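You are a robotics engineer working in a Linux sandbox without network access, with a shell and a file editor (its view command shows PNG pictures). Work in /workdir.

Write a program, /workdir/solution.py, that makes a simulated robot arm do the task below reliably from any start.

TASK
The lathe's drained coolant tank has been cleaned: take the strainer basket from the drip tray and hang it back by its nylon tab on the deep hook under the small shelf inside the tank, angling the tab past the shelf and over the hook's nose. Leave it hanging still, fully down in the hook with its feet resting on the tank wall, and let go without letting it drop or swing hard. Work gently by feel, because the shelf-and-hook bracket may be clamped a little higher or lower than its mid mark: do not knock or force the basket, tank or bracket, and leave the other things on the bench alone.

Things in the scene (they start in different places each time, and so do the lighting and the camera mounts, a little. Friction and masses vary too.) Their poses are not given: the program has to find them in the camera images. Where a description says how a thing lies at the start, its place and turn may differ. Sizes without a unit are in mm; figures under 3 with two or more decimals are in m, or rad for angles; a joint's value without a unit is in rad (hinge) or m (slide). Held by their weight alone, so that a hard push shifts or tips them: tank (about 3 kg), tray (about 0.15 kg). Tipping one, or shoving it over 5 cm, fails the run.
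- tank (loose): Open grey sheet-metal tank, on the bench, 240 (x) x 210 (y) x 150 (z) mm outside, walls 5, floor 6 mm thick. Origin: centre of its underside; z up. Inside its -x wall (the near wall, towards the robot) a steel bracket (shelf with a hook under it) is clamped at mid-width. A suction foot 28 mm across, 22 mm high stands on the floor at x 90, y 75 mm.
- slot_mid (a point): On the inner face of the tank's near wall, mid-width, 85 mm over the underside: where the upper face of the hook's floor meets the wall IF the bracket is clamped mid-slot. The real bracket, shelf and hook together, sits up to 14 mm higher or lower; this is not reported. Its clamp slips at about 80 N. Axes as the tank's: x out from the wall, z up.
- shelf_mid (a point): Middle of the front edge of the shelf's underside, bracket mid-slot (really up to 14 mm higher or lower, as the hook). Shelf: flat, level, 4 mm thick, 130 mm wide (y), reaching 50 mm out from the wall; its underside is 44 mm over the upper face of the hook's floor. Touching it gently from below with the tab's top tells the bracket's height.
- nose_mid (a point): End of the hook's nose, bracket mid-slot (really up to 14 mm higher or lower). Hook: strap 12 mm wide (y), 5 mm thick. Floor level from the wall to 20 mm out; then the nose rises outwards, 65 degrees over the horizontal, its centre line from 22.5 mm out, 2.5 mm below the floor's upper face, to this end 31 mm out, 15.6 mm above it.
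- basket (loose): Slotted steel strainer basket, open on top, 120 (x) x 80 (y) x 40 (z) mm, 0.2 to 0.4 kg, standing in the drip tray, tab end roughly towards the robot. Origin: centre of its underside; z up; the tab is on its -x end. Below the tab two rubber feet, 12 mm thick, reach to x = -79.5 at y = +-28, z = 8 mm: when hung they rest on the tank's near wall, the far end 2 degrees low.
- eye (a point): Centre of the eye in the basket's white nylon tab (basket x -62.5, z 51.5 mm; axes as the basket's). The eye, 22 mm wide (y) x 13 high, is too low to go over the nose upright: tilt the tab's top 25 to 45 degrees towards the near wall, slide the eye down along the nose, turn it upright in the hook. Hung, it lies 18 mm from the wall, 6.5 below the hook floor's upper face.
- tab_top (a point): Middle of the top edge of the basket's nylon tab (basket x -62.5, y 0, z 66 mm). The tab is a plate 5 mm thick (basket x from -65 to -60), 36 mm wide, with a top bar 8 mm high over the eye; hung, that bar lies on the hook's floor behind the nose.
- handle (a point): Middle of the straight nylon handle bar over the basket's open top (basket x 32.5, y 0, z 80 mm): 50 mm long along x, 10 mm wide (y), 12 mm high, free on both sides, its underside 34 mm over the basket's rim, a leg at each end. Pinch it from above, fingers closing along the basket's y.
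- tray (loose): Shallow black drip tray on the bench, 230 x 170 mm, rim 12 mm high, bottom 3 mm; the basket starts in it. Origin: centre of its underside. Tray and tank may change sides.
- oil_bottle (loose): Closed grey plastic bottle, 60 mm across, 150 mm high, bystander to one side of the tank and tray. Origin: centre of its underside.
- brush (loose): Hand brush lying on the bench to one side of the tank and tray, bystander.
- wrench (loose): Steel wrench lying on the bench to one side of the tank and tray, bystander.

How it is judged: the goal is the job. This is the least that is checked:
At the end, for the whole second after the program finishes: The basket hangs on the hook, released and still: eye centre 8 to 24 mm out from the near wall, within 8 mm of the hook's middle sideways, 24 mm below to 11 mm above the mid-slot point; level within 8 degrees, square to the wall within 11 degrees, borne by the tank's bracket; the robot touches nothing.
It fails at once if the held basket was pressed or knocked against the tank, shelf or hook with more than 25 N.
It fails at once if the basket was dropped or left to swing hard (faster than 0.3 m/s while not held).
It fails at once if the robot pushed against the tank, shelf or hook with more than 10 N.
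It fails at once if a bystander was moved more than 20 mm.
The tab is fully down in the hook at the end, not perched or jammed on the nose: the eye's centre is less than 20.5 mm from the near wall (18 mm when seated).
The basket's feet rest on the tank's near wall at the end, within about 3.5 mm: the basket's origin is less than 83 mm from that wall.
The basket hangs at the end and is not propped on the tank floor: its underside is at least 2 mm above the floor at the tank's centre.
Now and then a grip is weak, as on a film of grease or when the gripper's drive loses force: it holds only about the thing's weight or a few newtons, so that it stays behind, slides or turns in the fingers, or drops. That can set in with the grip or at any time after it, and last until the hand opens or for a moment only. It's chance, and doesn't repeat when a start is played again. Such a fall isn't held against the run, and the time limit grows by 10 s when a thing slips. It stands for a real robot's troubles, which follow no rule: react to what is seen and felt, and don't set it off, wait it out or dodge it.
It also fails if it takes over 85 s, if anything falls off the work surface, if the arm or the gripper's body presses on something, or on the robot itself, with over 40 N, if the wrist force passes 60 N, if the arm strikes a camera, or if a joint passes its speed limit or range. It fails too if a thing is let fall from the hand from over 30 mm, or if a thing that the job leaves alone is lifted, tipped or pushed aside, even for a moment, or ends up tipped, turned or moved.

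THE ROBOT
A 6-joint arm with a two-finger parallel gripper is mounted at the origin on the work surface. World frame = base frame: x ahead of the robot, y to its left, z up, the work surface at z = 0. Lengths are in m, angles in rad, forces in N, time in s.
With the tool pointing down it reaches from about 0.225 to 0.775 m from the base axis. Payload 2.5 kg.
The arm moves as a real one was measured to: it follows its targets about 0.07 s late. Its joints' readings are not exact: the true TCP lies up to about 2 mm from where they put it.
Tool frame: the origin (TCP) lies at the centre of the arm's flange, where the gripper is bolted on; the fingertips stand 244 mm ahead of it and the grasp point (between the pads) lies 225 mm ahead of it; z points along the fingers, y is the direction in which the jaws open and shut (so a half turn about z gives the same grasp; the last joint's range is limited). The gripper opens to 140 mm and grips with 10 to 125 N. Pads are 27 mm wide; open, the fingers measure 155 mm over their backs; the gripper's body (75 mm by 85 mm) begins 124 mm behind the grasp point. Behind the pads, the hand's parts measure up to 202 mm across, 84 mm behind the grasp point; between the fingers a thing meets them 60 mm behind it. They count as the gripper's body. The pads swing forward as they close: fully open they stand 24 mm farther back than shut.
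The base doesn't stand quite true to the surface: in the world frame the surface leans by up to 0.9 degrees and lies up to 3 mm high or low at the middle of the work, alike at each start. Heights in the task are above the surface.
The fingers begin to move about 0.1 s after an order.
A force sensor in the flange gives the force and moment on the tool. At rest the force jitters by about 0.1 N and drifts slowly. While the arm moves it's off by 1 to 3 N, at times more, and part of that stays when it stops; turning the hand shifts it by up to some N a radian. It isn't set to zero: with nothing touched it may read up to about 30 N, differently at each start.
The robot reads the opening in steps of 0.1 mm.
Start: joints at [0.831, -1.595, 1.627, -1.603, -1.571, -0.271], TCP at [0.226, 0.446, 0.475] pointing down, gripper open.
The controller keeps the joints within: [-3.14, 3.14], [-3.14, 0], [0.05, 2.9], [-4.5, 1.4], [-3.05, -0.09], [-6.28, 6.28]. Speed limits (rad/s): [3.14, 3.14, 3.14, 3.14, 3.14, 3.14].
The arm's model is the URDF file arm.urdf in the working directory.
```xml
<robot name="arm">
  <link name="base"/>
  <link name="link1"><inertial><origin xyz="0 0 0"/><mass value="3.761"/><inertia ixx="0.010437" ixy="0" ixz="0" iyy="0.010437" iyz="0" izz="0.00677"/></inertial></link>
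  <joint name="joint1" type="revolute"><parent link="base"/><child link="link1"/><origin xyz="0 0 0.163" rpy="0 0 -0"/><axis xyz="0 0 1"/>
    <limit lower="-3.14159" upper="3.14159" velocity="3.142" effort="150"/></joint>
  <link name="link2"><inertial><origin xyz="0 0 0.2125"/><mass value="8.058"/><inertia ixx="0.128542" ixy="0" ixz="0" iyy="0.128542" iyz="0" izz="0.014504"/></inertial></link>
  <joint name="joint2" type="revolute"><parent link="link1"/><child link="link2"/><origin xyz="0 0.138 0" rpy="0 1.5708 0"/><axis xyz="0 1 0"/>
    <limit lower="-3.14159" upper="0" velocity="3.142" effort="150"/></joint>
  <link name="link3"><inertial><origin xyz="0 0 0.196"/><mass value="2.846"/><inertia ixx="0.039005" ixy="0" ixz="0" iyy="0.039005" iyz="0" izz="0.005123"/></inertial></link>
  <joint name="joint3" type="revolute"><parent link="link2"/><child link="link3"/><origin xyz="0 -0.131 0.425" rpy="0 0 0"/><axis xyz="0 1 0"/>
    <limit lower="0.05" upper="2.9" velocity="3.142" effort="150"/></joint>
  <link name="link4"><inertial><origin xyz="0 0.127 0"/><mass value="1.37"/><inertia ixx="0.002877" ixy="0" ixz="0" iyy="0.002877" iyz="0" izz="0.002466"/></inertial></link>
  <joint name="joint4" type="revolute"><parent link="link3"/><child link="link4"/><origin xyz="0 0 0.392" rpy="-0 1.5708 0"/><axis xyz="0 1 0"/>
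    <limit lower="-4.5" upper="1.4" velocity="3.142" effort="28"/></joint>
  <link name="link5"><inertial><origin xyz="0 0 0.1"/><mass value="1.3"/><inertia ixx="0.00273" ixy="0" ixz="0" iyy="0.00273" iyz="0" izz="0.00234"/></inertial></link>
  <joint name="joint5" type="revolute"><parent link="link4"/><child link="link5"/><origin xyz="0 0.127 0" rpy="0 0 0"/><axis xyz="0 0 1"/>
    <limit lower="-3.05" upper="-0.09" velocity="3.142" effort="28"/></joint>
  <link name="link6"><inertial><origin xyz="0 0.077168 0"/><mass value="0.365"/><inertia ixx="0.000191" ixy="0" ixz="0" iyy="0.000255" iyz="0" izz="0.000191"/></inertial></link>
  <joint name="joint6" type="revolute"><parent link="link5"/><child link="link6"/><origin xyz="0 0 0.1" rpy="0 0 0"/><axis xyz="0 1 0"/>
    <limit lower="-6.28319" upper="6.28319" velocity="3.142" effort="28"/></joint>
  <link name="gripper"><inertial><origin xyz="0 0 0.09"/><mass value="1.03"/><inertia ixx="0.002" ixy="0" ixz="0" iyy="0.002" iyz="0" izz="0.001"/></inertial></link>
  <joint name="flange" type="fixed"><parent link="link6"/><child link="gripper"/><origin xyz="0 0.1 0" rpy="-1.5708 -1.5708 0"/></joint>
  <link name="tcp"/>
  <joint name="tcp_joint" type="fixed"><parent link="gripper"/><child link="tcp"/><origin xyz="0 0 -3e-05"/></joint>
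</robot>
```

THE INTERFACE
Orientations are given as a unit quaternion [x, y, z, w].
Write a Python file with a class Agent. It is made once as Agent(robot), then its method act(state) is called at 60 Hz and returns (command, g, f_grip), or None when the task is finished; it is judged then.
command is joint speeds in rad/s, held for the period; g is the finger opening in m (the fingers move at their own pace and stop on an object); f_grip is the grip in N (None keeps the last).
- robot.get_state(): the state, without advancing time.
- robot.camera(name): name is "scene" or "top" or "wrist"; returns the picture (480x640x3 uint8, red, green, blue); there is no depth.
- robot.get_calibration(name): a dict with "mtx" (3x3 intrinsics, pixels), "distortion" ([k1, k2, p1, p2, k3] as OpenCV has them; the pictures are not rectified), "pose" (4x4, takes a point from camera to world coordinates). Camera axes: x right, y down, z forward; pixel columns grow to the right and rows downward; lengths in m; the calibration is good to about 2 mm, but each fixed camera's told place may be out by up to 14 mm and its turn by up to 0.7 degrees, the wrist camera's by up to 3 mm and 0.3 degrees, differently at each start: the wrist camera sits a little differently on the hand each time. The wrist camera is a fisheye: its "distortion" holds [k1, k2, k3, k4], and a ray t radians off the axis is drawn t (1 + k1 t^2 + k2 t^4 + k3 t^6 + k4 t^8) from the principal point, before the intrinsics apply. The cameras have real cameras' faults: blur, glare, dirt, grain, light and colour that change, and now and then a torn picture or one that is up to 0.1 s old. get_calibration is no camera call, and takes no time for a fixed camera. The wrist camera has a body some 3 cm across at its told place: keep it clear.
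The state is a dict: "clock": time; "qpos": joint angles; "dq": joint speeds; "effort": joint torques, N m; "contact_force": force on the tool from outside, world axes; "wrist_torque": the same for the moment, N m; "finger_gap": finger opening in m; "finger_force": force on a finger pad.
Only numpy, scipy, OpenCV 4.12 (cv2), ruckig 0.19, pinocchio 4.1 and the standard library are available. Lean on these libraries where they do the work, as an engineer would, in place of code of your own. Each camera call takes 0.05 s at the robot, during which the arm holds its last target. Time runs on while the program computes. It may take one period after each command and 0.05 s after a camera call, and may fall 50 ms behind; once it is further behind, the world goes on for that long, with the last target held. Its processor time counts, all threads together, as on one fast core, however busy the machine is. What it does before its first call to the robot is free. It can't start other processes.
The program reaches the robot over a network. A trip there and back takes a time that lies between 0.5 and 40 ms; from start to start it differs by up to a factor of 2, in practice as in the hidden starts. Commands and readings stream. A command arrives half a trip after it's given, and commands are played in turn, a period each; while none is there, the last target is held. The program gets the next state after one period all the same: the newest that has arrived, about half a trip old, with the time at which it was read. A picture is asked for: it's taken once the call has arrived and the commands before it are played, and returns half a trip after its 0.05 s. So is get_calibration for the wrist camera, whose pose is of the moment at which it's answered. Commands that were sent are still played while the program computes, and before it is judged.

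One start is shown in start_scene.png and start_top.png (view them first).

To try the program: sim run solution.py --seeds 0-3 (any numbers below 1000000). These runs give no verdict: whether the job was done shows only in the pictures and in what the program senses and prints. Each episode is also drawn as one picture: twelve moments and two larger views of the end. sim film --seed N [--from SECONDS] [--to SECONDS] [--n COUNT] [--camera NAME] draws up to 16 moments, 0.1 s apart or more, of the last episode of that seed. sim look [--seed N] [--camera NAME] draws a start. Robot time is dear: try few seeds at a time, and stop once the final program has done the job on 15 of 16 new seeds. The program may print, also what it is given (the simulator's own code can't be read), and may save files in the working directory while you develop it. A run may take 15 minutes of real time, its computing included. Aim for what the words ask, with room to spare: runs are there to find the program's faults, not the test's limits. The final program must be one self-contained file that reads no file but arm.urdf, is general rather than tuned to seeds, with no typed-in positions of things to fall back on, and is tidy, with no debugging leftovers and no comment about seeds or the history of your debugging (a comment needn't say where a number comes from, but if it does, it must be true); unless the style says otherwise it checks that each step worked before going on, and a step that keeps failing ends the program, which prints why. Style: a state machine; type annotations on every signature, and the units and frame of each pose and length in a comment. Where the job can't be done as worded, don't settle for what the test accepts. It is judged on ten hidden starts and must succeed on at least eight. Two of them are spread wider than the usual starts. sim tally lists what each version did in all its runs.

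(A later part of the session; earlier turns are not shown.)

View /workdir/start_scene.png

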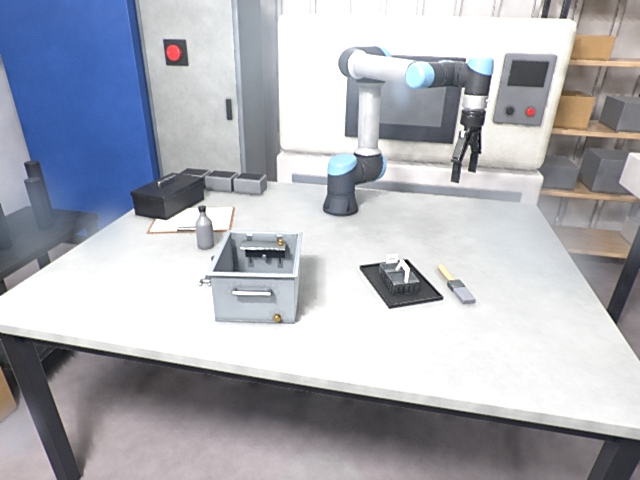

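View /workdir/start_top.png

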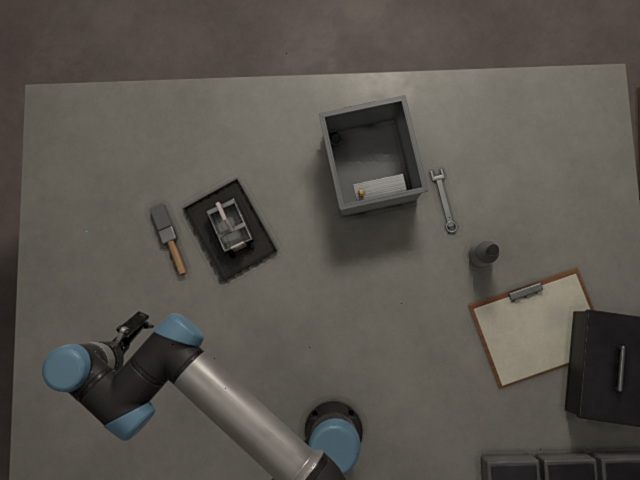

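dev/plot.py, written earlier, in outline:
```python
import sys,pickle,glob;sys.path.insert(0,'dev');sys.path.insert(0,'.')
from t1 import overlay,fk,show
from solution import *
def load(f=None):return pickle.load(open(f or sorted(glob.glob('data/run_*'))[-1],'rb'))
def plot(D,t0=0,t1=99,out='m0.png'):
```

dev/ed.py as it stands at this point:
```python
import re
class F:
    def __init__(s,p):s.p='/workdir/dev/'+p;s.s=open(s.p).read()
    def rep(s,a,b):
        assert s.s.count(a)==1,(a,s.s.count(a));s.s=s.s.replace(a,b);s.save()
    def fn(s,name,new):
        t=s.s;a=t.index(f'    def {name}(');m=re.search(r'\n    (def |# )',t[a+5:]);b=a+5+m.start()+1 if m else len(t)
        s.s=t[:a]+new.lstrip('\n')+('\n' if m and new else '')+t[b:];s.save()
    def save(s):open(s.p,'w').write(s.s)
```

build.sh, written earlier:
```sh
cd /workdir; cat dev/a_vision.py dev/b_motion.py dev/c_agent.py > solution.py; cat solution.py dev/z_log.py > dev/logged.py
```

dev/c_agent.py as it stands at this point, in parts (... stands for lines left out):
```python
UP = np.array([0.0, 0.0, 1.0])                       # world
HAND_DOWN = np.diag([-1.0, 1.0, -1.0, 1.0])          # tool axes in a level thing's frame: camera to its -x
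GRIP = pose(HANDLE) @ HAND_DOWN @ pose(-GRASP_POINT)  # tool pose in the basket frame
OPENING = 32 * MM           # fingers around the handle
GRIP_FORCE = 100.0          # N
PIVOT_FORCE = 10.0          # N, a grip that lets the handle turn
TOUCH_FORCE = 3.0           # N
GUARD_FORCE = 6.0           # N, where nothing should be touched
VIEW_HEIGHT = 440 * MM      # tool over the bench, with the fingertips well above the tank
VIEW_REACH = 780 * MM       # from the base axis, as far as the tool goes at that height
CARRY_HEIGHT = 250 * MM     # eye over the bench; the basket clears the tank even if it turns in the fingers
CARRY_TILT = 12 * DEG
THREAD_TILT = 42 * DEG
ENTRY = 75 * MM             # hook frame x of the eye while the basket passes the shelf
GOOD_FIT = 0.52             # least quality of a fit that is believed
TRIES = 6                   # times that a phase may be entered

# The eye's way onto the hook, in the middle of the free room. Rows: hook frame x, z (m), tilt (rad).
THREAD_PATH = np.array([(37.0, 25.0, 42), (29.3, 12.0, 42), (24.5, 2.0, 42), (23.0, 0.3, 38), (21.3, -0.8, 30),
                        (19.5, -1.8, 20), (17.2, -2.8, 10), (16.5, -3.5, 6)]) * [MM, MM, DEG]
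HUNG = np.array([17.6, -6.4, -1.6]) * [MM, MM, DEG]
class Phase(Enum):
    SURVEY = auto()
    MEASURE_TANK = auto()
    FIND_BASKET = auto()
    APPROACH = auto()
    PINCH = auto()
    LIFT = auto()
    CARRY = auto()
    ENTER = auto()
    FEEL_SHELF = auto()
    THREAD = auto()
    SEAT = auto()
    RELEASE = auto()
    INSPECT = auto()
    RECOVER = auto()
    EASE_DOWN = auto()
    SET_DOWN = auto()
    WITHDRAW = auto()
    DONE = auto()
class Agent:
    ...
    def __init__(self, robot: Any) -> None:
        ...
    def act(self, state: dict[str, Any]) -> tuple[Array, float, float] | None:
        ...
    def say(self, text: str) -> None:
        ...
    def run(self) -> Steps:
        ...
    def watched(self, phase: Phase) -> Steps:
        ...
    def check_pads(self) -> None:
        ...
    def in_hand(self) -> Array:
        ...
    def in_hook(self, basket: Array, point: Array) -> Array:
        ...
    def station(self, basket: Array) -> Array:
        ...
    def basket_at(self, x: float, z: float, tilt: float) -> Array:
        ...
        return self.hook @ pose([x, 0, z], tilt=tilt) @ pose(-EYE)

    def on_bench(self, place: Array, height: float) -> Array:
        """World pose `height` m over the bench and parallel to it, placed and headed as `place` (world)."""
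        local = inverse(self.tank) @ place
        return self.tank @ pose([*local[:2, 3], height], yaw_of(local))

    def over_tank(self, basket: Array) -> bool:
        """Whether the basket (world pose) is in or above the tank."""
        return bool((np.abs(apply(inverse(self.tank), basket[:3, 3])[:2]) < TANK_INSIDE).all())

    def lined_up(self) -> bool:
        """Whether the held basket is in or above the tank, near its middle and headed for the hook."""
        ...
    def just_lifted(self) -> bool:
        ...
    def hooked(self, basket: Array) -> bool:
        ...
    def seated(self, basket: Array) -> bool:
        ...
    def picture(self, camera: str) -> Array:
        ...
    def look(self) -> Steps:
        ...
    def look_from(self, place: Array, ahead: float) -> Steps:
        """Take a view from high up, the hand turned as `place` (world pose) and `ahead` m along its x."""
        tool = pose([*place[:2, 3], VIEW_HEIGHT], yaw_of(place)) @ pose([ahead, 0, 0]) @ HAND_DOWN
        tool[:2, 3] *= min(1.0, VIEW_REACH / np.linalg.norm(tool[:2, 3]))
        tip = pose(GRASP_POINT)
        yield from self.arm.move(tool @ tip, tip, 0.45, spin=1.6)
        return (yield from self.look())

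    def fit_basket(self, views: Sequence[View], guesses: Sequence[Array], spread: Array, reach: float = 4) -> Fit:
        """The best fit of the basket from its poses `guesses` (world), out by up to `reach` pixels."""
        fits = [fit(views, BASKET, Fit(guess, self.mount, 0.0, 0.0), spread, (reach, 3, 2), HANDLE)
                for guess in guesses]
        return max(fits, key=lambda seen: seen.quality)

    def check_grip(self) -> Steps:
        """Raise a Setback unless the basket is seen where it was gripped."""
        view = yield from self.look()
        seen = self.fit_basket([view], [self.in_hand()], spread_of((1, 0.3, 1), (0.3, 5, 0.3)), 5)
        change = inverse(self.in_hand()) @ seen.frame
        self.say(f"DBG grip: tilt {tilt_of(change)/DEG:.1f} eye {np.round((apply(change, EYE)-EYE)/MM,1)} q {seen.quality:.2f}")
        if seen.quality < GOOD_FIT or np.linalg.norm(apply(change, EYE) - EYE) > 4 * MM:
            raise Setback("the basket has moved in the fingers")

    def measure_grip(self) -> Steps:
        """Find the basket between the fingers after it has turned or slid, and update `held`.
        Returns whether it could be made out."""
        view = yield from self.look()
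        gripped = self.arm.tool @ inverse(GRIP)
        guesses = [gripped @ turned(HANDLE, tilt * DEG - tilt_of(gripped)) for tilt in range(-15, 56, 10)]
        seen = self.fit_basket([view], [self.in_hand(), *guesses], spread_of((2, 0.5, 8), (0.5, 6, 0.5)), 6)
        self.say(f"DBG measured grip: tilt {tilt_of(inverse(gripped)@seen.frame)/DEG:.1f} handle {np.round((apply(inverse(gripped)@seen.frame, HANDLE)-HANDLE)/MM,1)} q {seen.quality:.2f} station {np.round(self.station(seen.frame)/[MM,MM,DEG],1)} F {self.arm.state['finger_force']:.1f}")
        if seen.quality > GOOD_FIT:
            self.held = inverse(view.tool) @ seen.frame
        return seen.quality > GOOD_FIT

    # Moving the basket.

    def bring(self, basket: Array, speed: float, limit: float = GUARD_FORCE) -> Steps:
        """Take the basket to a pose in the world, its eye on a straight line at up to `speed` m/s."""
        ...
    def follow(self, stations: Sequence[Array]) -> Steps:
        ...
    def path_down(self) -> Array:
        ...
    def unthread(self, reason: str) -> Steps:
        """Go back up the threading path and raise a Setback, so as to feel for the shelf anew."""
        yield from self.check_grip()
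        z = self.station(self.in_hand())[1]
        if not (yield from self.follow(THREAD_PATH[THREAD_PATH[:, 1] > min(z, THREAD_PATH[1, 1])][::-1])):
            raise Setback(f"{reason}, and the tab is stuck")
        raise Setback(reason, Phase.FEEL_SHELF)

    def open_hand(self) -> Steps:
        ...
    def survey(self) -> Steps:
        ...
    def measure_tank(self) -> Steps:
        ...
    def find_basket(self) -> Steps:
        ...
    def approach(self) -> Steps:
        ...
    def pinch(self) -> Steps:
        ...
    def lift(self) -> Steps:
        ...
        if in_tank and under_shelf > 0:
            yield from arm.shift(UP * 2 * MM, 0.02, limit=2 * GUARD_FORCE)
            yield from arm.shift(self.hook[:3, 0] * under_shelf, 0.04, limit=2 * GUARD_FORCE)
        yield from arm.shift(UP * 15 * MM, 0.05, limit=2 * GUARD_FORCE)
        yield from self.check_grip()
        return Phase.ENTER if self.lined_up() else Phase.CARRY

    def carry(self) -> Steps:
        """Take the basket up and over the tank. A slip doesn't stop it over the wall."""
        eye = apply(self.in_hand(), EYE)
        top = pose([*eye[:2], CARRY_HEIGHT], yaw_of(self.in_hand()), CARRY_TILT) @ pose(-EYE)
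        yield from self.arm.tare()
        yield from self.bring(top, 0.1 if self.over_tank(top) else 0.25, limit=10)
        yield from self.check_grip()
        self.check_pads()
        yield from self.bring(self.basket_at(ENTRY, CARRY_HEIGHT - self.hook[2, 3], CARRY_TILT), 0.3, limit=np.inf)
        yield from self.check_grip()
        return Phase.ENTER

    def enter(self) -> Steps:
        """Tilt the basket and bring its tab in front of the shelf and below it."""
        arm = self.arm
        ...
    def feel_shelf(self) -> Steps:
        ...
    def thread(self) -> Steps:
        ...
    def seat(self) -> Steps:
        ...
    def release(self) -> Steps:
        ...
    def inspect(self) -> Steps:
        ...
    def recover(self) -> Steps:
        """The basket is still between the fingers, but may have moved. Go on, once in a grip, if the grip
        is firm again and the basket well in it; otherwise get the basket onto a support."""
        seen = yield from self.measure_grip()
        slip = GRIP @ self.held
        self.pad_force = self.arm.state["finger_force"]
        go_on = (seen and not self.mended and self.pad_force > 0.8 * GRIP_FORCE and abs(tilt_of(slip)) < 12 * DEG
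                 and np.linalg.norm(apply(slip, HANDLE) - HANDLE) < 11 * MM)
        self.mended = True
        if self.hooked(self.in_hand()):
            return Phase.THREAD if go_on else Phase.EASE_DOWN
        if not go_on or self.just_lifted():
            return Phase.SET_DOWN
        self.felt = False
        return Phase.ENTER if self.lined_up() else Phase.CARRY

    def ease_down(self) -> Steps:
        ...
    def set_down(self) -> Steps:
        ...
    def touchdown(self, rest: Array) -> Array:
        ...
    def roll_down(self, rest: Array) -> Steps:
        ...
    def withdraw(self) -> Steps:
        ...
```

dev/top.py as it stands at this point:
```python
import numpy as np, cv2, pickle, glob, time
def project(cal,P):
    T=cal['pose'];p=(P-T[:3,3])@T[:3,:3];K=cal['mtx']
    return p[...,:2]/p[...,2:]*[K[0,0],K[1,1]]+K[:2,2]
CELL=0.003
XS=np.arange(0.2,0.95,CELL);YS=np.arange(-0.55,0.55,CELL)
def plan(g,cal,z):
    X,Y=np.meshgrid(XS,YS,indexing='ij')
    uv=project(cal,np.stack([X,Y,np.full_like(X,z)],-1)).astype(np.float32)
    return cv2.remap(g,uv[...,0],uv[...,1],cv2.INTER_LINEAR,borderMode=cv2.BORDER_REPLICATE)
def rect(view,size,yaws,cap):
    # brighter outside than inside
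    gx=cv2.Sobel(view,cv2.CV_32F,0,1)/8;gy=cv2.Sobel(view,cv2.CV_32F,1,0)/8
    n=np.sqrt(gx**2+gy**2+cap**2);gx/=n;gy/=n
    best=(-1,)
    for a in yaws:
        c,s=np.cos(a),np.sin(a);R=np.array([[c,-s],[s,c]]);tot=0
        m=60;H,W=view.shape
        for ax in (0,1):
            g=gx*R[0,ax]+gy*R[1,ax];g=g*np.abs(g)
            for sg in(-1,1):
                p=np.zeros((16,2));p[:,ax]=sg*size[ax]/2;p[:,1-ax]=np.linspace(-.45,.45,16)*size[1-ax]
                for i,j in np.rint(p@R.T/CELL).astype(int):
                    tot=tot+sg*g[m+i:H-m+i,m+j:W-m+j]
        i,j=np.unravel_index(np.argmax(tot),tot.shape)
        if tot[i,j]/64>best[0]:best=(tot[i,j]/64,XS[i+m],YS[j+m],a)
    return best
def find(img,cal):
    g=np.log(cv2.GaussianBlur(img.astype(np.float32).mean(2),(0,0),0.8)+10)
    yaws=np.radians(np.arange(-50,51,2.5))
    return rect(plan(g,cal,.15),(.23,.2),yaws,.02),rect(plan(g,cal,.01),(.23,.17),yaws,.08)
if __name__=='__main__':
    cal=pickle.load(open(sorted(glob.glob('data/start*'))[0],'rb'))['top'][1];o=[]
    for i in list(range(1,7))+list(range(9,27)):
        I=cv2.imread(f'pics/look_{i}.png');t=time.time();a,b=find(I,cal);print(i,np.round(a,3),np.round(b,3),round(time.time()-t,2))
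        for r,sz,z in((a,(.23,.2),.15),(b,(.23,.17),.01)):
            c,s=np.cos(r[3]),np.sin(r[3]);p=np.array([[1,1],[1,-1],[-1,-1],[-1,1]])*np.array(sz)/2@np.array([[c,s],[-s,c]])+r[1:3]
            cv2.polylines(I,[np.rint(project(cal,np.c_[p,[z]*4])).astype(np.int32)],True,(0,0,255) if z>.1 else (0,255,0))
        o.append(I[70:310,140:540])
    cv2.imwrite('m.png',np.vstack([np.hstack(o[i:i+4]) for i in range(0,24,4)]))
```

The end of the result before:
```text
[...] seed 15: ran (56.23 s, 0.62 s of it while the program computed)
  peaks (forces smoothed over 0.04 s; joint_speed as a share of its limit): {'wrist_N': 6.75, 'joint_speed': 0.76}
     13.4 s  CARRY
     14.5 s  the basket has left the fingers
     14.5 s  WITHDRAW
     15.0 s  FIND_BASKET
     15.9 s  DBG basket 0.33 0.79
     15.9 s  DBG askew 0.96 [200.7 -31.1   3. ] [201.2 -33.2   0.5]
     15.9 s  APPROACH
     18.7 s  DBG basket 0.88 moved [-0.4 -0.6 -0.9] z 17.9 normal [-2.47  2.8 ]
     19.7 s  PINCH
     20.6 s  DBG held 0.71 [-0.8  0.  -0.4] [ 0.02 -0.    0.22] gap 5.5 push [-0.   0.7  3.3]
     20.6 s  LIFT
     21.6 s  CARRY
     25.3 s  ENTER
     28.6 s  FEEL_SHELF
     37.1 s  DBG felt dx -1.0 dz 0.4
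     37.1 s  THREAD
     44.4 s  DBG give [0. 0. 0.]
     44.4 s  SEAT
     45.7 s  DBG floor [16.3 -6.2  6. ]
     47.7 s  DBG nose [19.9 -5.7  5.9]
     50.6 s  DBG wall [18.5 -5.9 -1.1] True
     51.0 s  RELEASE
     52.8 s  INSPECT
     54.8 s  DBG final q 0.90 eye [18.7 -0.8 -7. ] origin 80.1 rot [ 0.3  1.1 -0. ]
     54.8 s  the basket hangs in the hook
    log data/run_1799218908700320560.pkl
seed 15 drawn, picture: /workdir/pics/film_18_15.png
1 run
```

```bash
cd /workdir; python - <<'E'
import sys;sys.path.insert(0,'dev')
from plot import *
D=load('data/run_1799218908767569578.pkl');D['T']=[t for t in D['T'] if 'DBG' not in t[1]];plot(D,19,60)
D=load('data/run_1799218908700320560.pkl');D['V']=D['V'][7:15];views(D,first=0,z=3)
E
```

View /workdir/m0.png

View /workdir/m1.png

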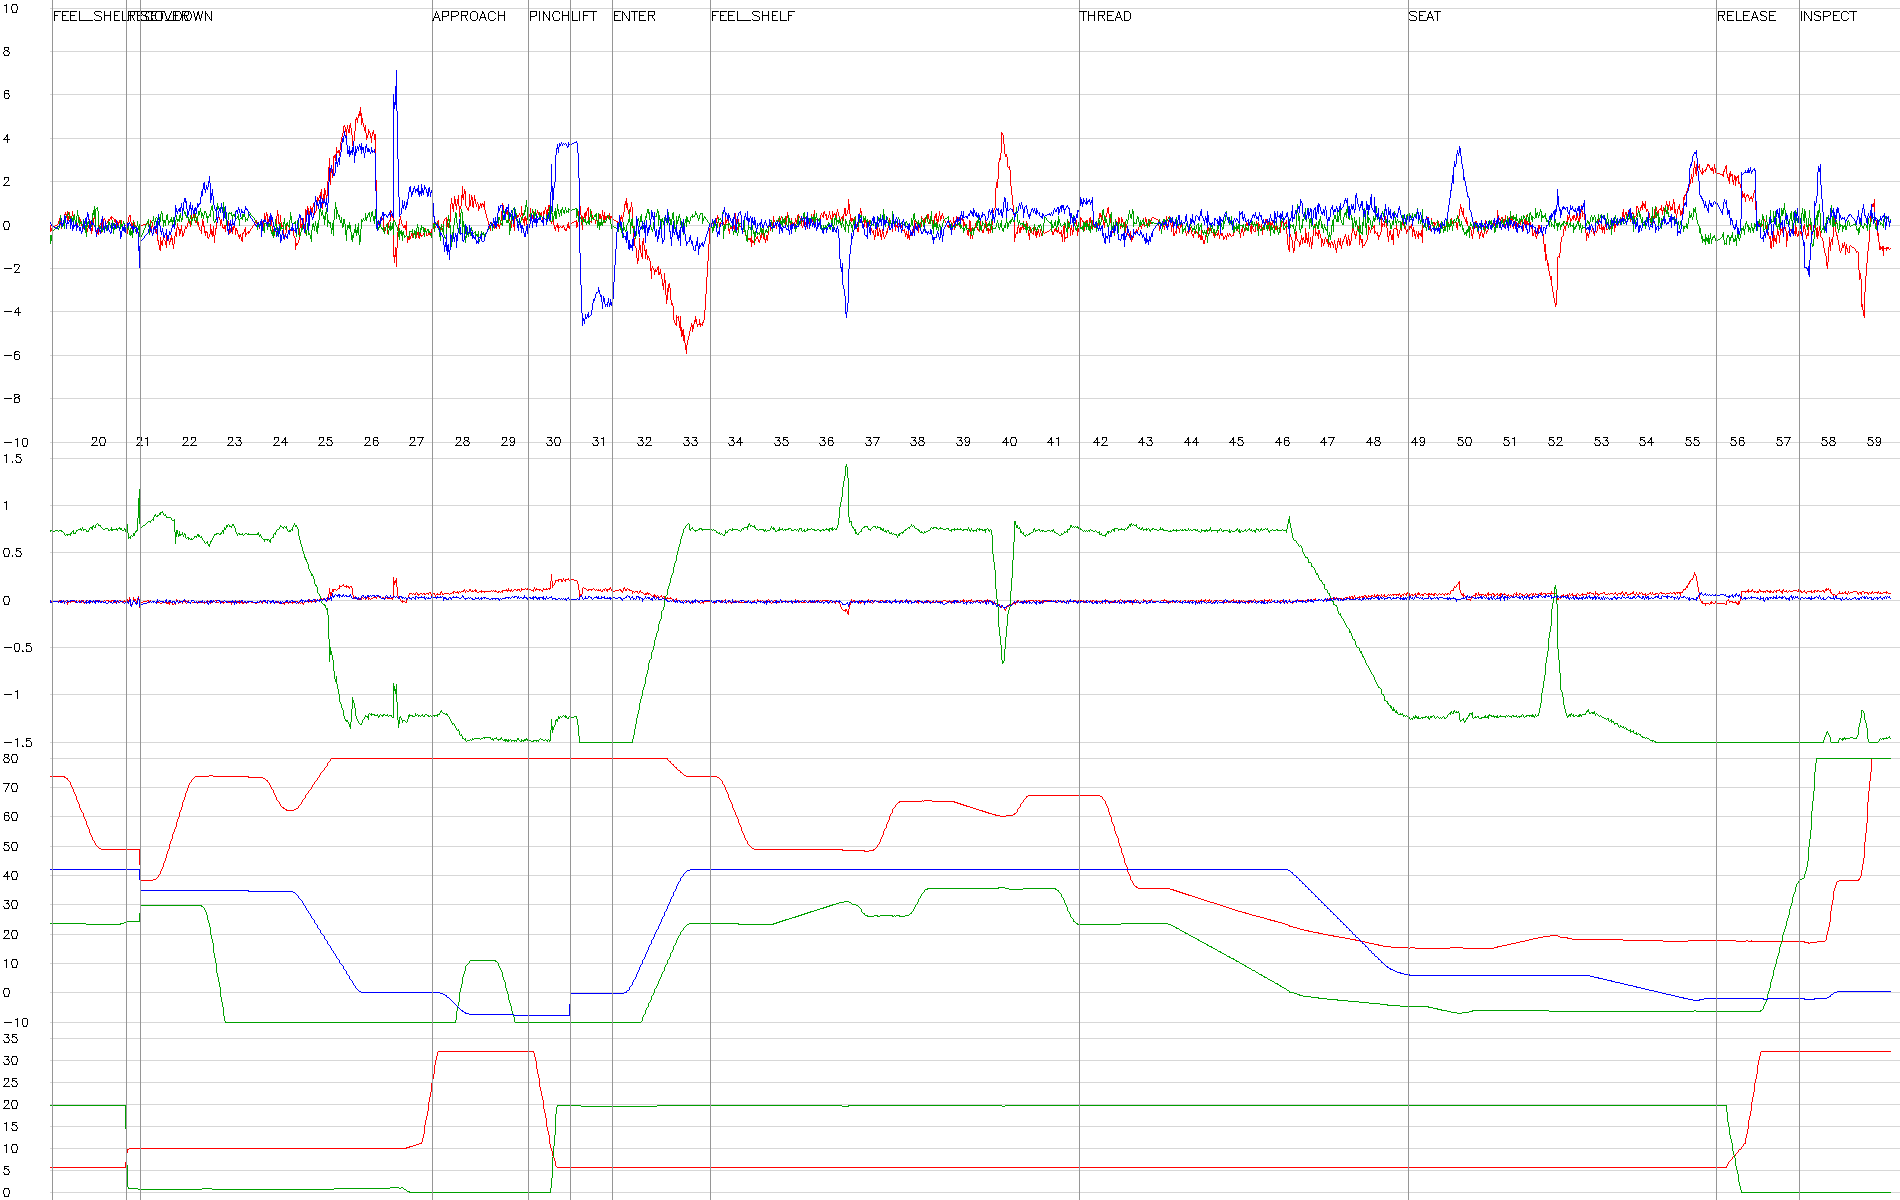

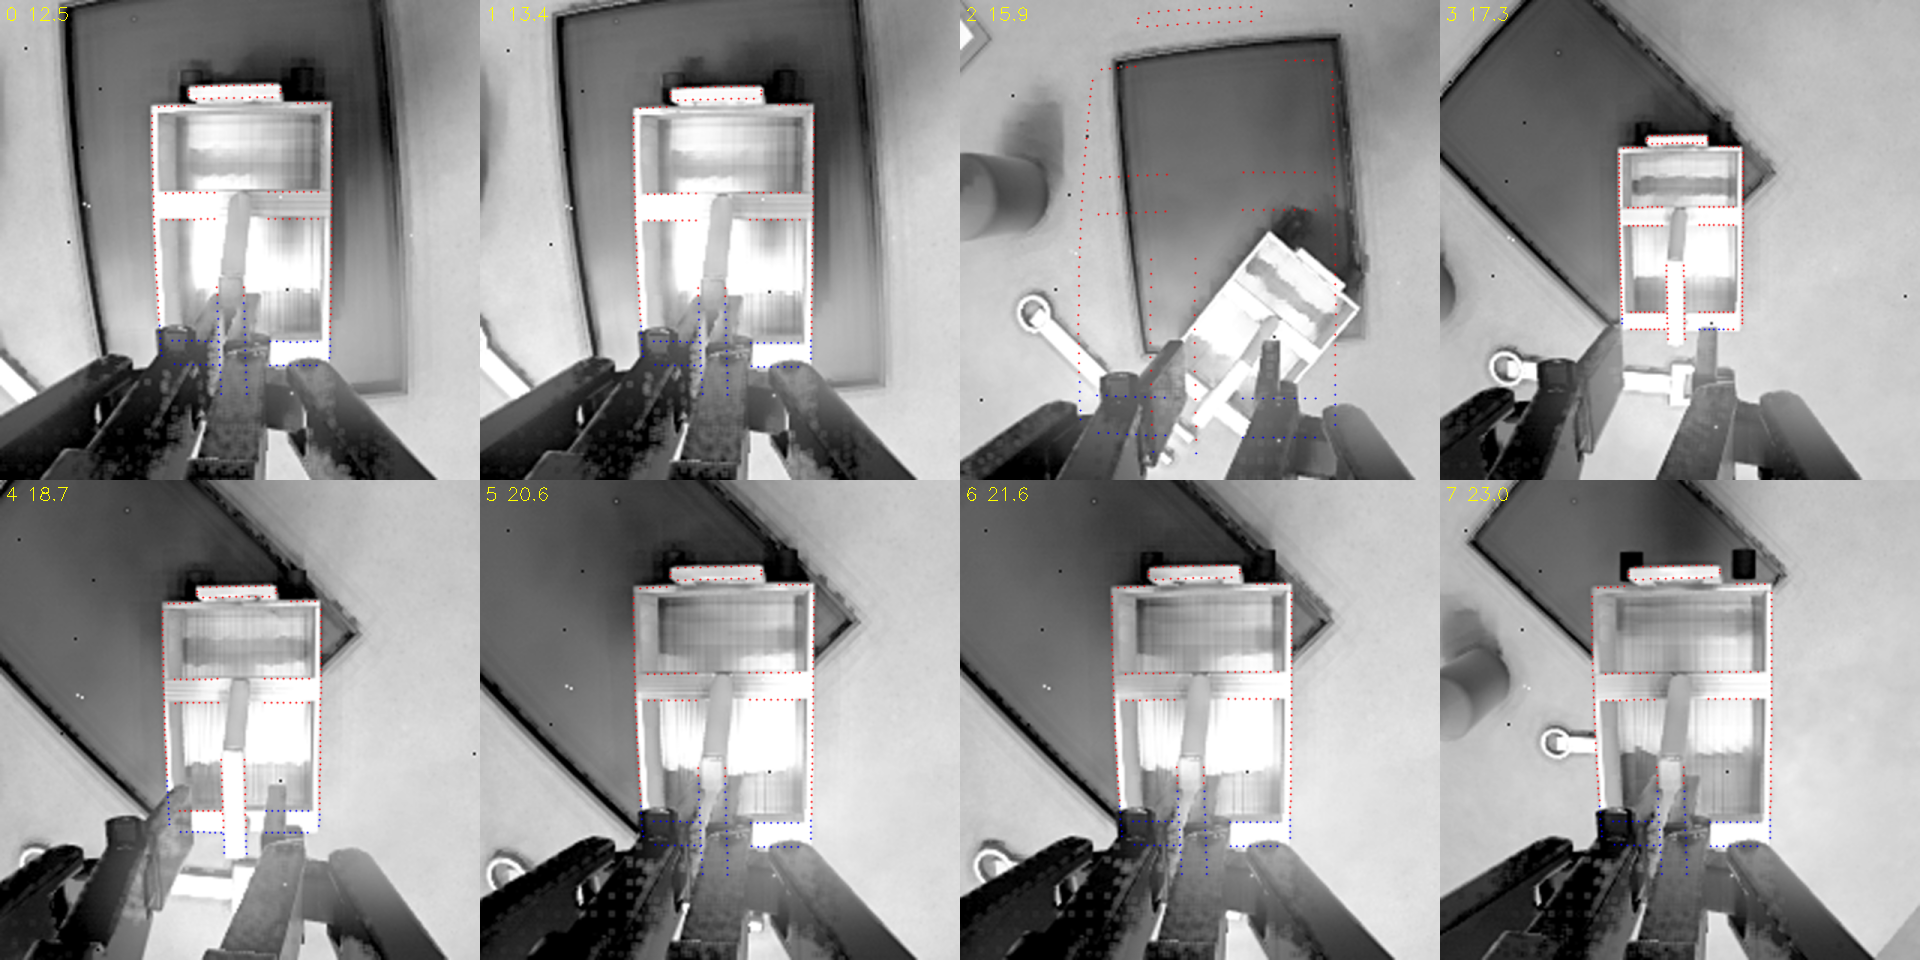

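```bash
cd /workdir; python - <<'E'
import sys;sys.path.insert(0,'dev')
from ed import F
c=F('c_agent.py')
c.fn('check_grip','''
    def find_in_hand(self, view: View) -> Fit:
        """Fit the basket between the fingers, however it has turned or slid."""
        gripped = view.tool @ inverse(GRIP)
        guesses = [gripped @ turned(HANDLE, tilt * DEG - tilt_of(gripped)) for tilt in range(-15, 56, 10)]
        return self.fit_basket([view], [self.in_hand(), *guesses], spread_of((2, 0.5, 8), (0.5, 6, 0.5)), 6)

    def check_grip(self) -> Steps:
        """Raise a Setback if the basket is seen or felt to have moved in the fingers."""
        view = yield from self.look()
        seen = self.fit_basket([view], [self.in_hand()], spread_of((1, 0.3, 1), (0.3, 5, 0.3)), 5)
        if seen.quality < GOOD_FIT:
            seen = self.find_in_hand(view)
        self.say(f"DBG grip: eye {np.round((apply(inverse(self.in_hand())@seen.frame, EYE)-EYE)/MM,1)} q {seen.quality:.2f}")
        if seen.quality < GOOD_FIT:
            self.say("the basket can't be made out; going by the force on the pads")
        elif np.linalg.norm(apply(seen.frame - self.in_hand(), EYE)) > 4 * MM:
            raise Setback("the basket has moved in the fingers")
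        self.check_pads()
''')
c.fn('measure_grip','''
    def measure_grip(self) -> Steps:
        """Update `held` after a slip. Returns whether the basket could be made out."""
        view = yield from self.look()
        seen = self.find_in_hand(view)
        gripped = view.tool @ inverse(GRIP)  #DBG
        self.say(f"DBG measured grip: tilt {tilt_of(inverse(gripped)@seen.frame)/DEG:.1f} handle {np.round((apply(inverse(gripped)@seen.frame, HANDLE)-HANDLE)/MM,1)} q {seen.quality:.2f} station {np.round(self.station(seen.frame)/[MM,MM,DEG],1)} F {self.arm.state['finger_force']:.1f}")
        if seen.quality > GOOD_FIT:
            self.held = inverse(view.tool) @ seen.frame
        return seen.quality > GOOD_FIT
''')
c.fn('carry','''
    def carry(self) -> Steps:
        """Take the basket up and over the tank. A slip doesn't stop it over the wall."""
        yield from self.arm.tare()
        yield from self.bring(self.aloft(self.in_hand()), 0.1 if self.over_tank(self.in_hand()) else 0.25, limit=10)
        yield from self.check_grip()
        yield from self.bring(self.aloft(self.basket_at(ENTRY, 0.0, 0.0)), 0.3, limit=np.inf)
        yield from self.check_grip()
        return Phase.ENTER
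''')
c.rep('''    def over_tank(''','''    def aloft(self, basket: Array) -> Array:
        """World pose at carrying height above `basket` (world). It is level, unless the hand has to lean
        towards the base to reach there."""
        eye = pose([*apply(basket, EYE)[:2], CARRY_HEIGHT], yaw_of(basket))
        tool = eye @ pose(-EYE) @ inverse(self.held)
        beyond = np.linalg.norm(tool[:2, 3]) - HIGH_REACH
        return eye @ pose(tilt=float(np.clip(beyond / GRASP_POINT[2], 0, 25 * DEG))) @ pose(-EYE)

    def over_tank(''')
c.s=c.s.replace('VIEW_REACH','HIGH_REACH').replace('CARRY_TILT = 12 * DEG\n','').replace('as far as the tool goes at that height','as far as the upright tool goes when high up').replace('HIGH_REACH = 780','HIGH_REACH = 775')
c.rep('250 * MM     # eye over the bench; the basket clears the tank even if it turns in the fingers','238 * MM     # eye, world z; the basket clears the tank even if it slides in the fingers')
E
sh dev/build.sh; for s in $(seq 100 159); do sim look --seed $s --camera top; done | awk '{print $2}' > looks.txt; cat > dev/t3.py <<'E'
import sys;sys.path.insert(0,'dev')
from plot import *
cal=pickle.load(open(sorted(glob.glob('data/start*'))[0],'rb'))['top'][1];o=[];R=[]
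yaws=np.arange(-60,61,3)*DEG
for f in open('looks.txt').read().split():
    I=cv2.imread(f);v=View(I[...,1].astype(np.float32),cal)
    T,s=search(v,cal['pose'],TANK_COARSE,np.array([.55,0,0]),(.27,.48),yaws,.004,.025)
    T2,s2=search(v,cal['pose'],TRAY_COARSE,np.array([.55,0,0]),(.27,.48),yaws,.004,.08)
    _,w=search(v,cal['pose'],TANK_COARSE,T2[:3,3],(.1,.1),yaws,.004,.025)
    _,w2=search(v,cal['pose'],TRAY_COARSE,T[:3,3],(.1,.1),yaws,.004,.08)
    R.append([s,w,s2,w2,*T[:2,3],yaw_of(T),*T2[:2,3],yaw_of(T2)])
    for P,O,c in((T,TANK_COARSE,(0,0,255)),(T2,TRAY_COARSE,(0,255,0))):
        for p in v.pixels(apply(inverse(cal['pose'])@P,O.points)):cv2.circle(I,tuple(np.rint(p).astype(int)),1,c,-1)
    o.append(cv2.resize(I[70:310,140:540],(320,192),interpolation=cv2.INTER_AREA))
R=np.array(R);print(R.min(0),R.max(0),np.sort(R[:,0]-R[:,1])[:5],np.sort(R[:,2]-R[:,3])[:5],sep='\n')
r=np.hypot(R[:,4],R[:,5]);print('far',100+np.argsort(-r)[:3],np.sort(-r)[:3],'near',100+np.argsort(r)[:3],np.sort(r)[:3]);d=np.hypot(*(R[:,4:6]-R[:,7:9]).T);print('close',100+np.argsort(d)[:3],np.sort(d)[:3],'low',100+np.argsort(R[:,0])[:3],100+np.argsort(R[:,2])[:3])
cv2.imwrite('m.png',np.vstack([np.hstack(o[i:i+6]) for i in range(0,60,6)]))
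E
python dev/t3.py
```

View /workdir/m.png

```text
[ 0.66  0.28  0.58  0.35  0.5  -0.29 -0.21  0.49 -0.25 -0.47]
[0.91 0.65 0.94 0.51 0.7  0.31 0.21 0.71 0.29 0.58]
[0.13 0.21 0.25 0.28 0.31]
[0.2  0.2  0.27 0.28 0.3 ]
far [107 140 116] [-0.73 -0.72 -0.72] near [147 142 135] [0.54 0.54 0.54]
close [156 148 135] [0.24 0.24 0.25] low [138 127 146] [149 150 116]
```

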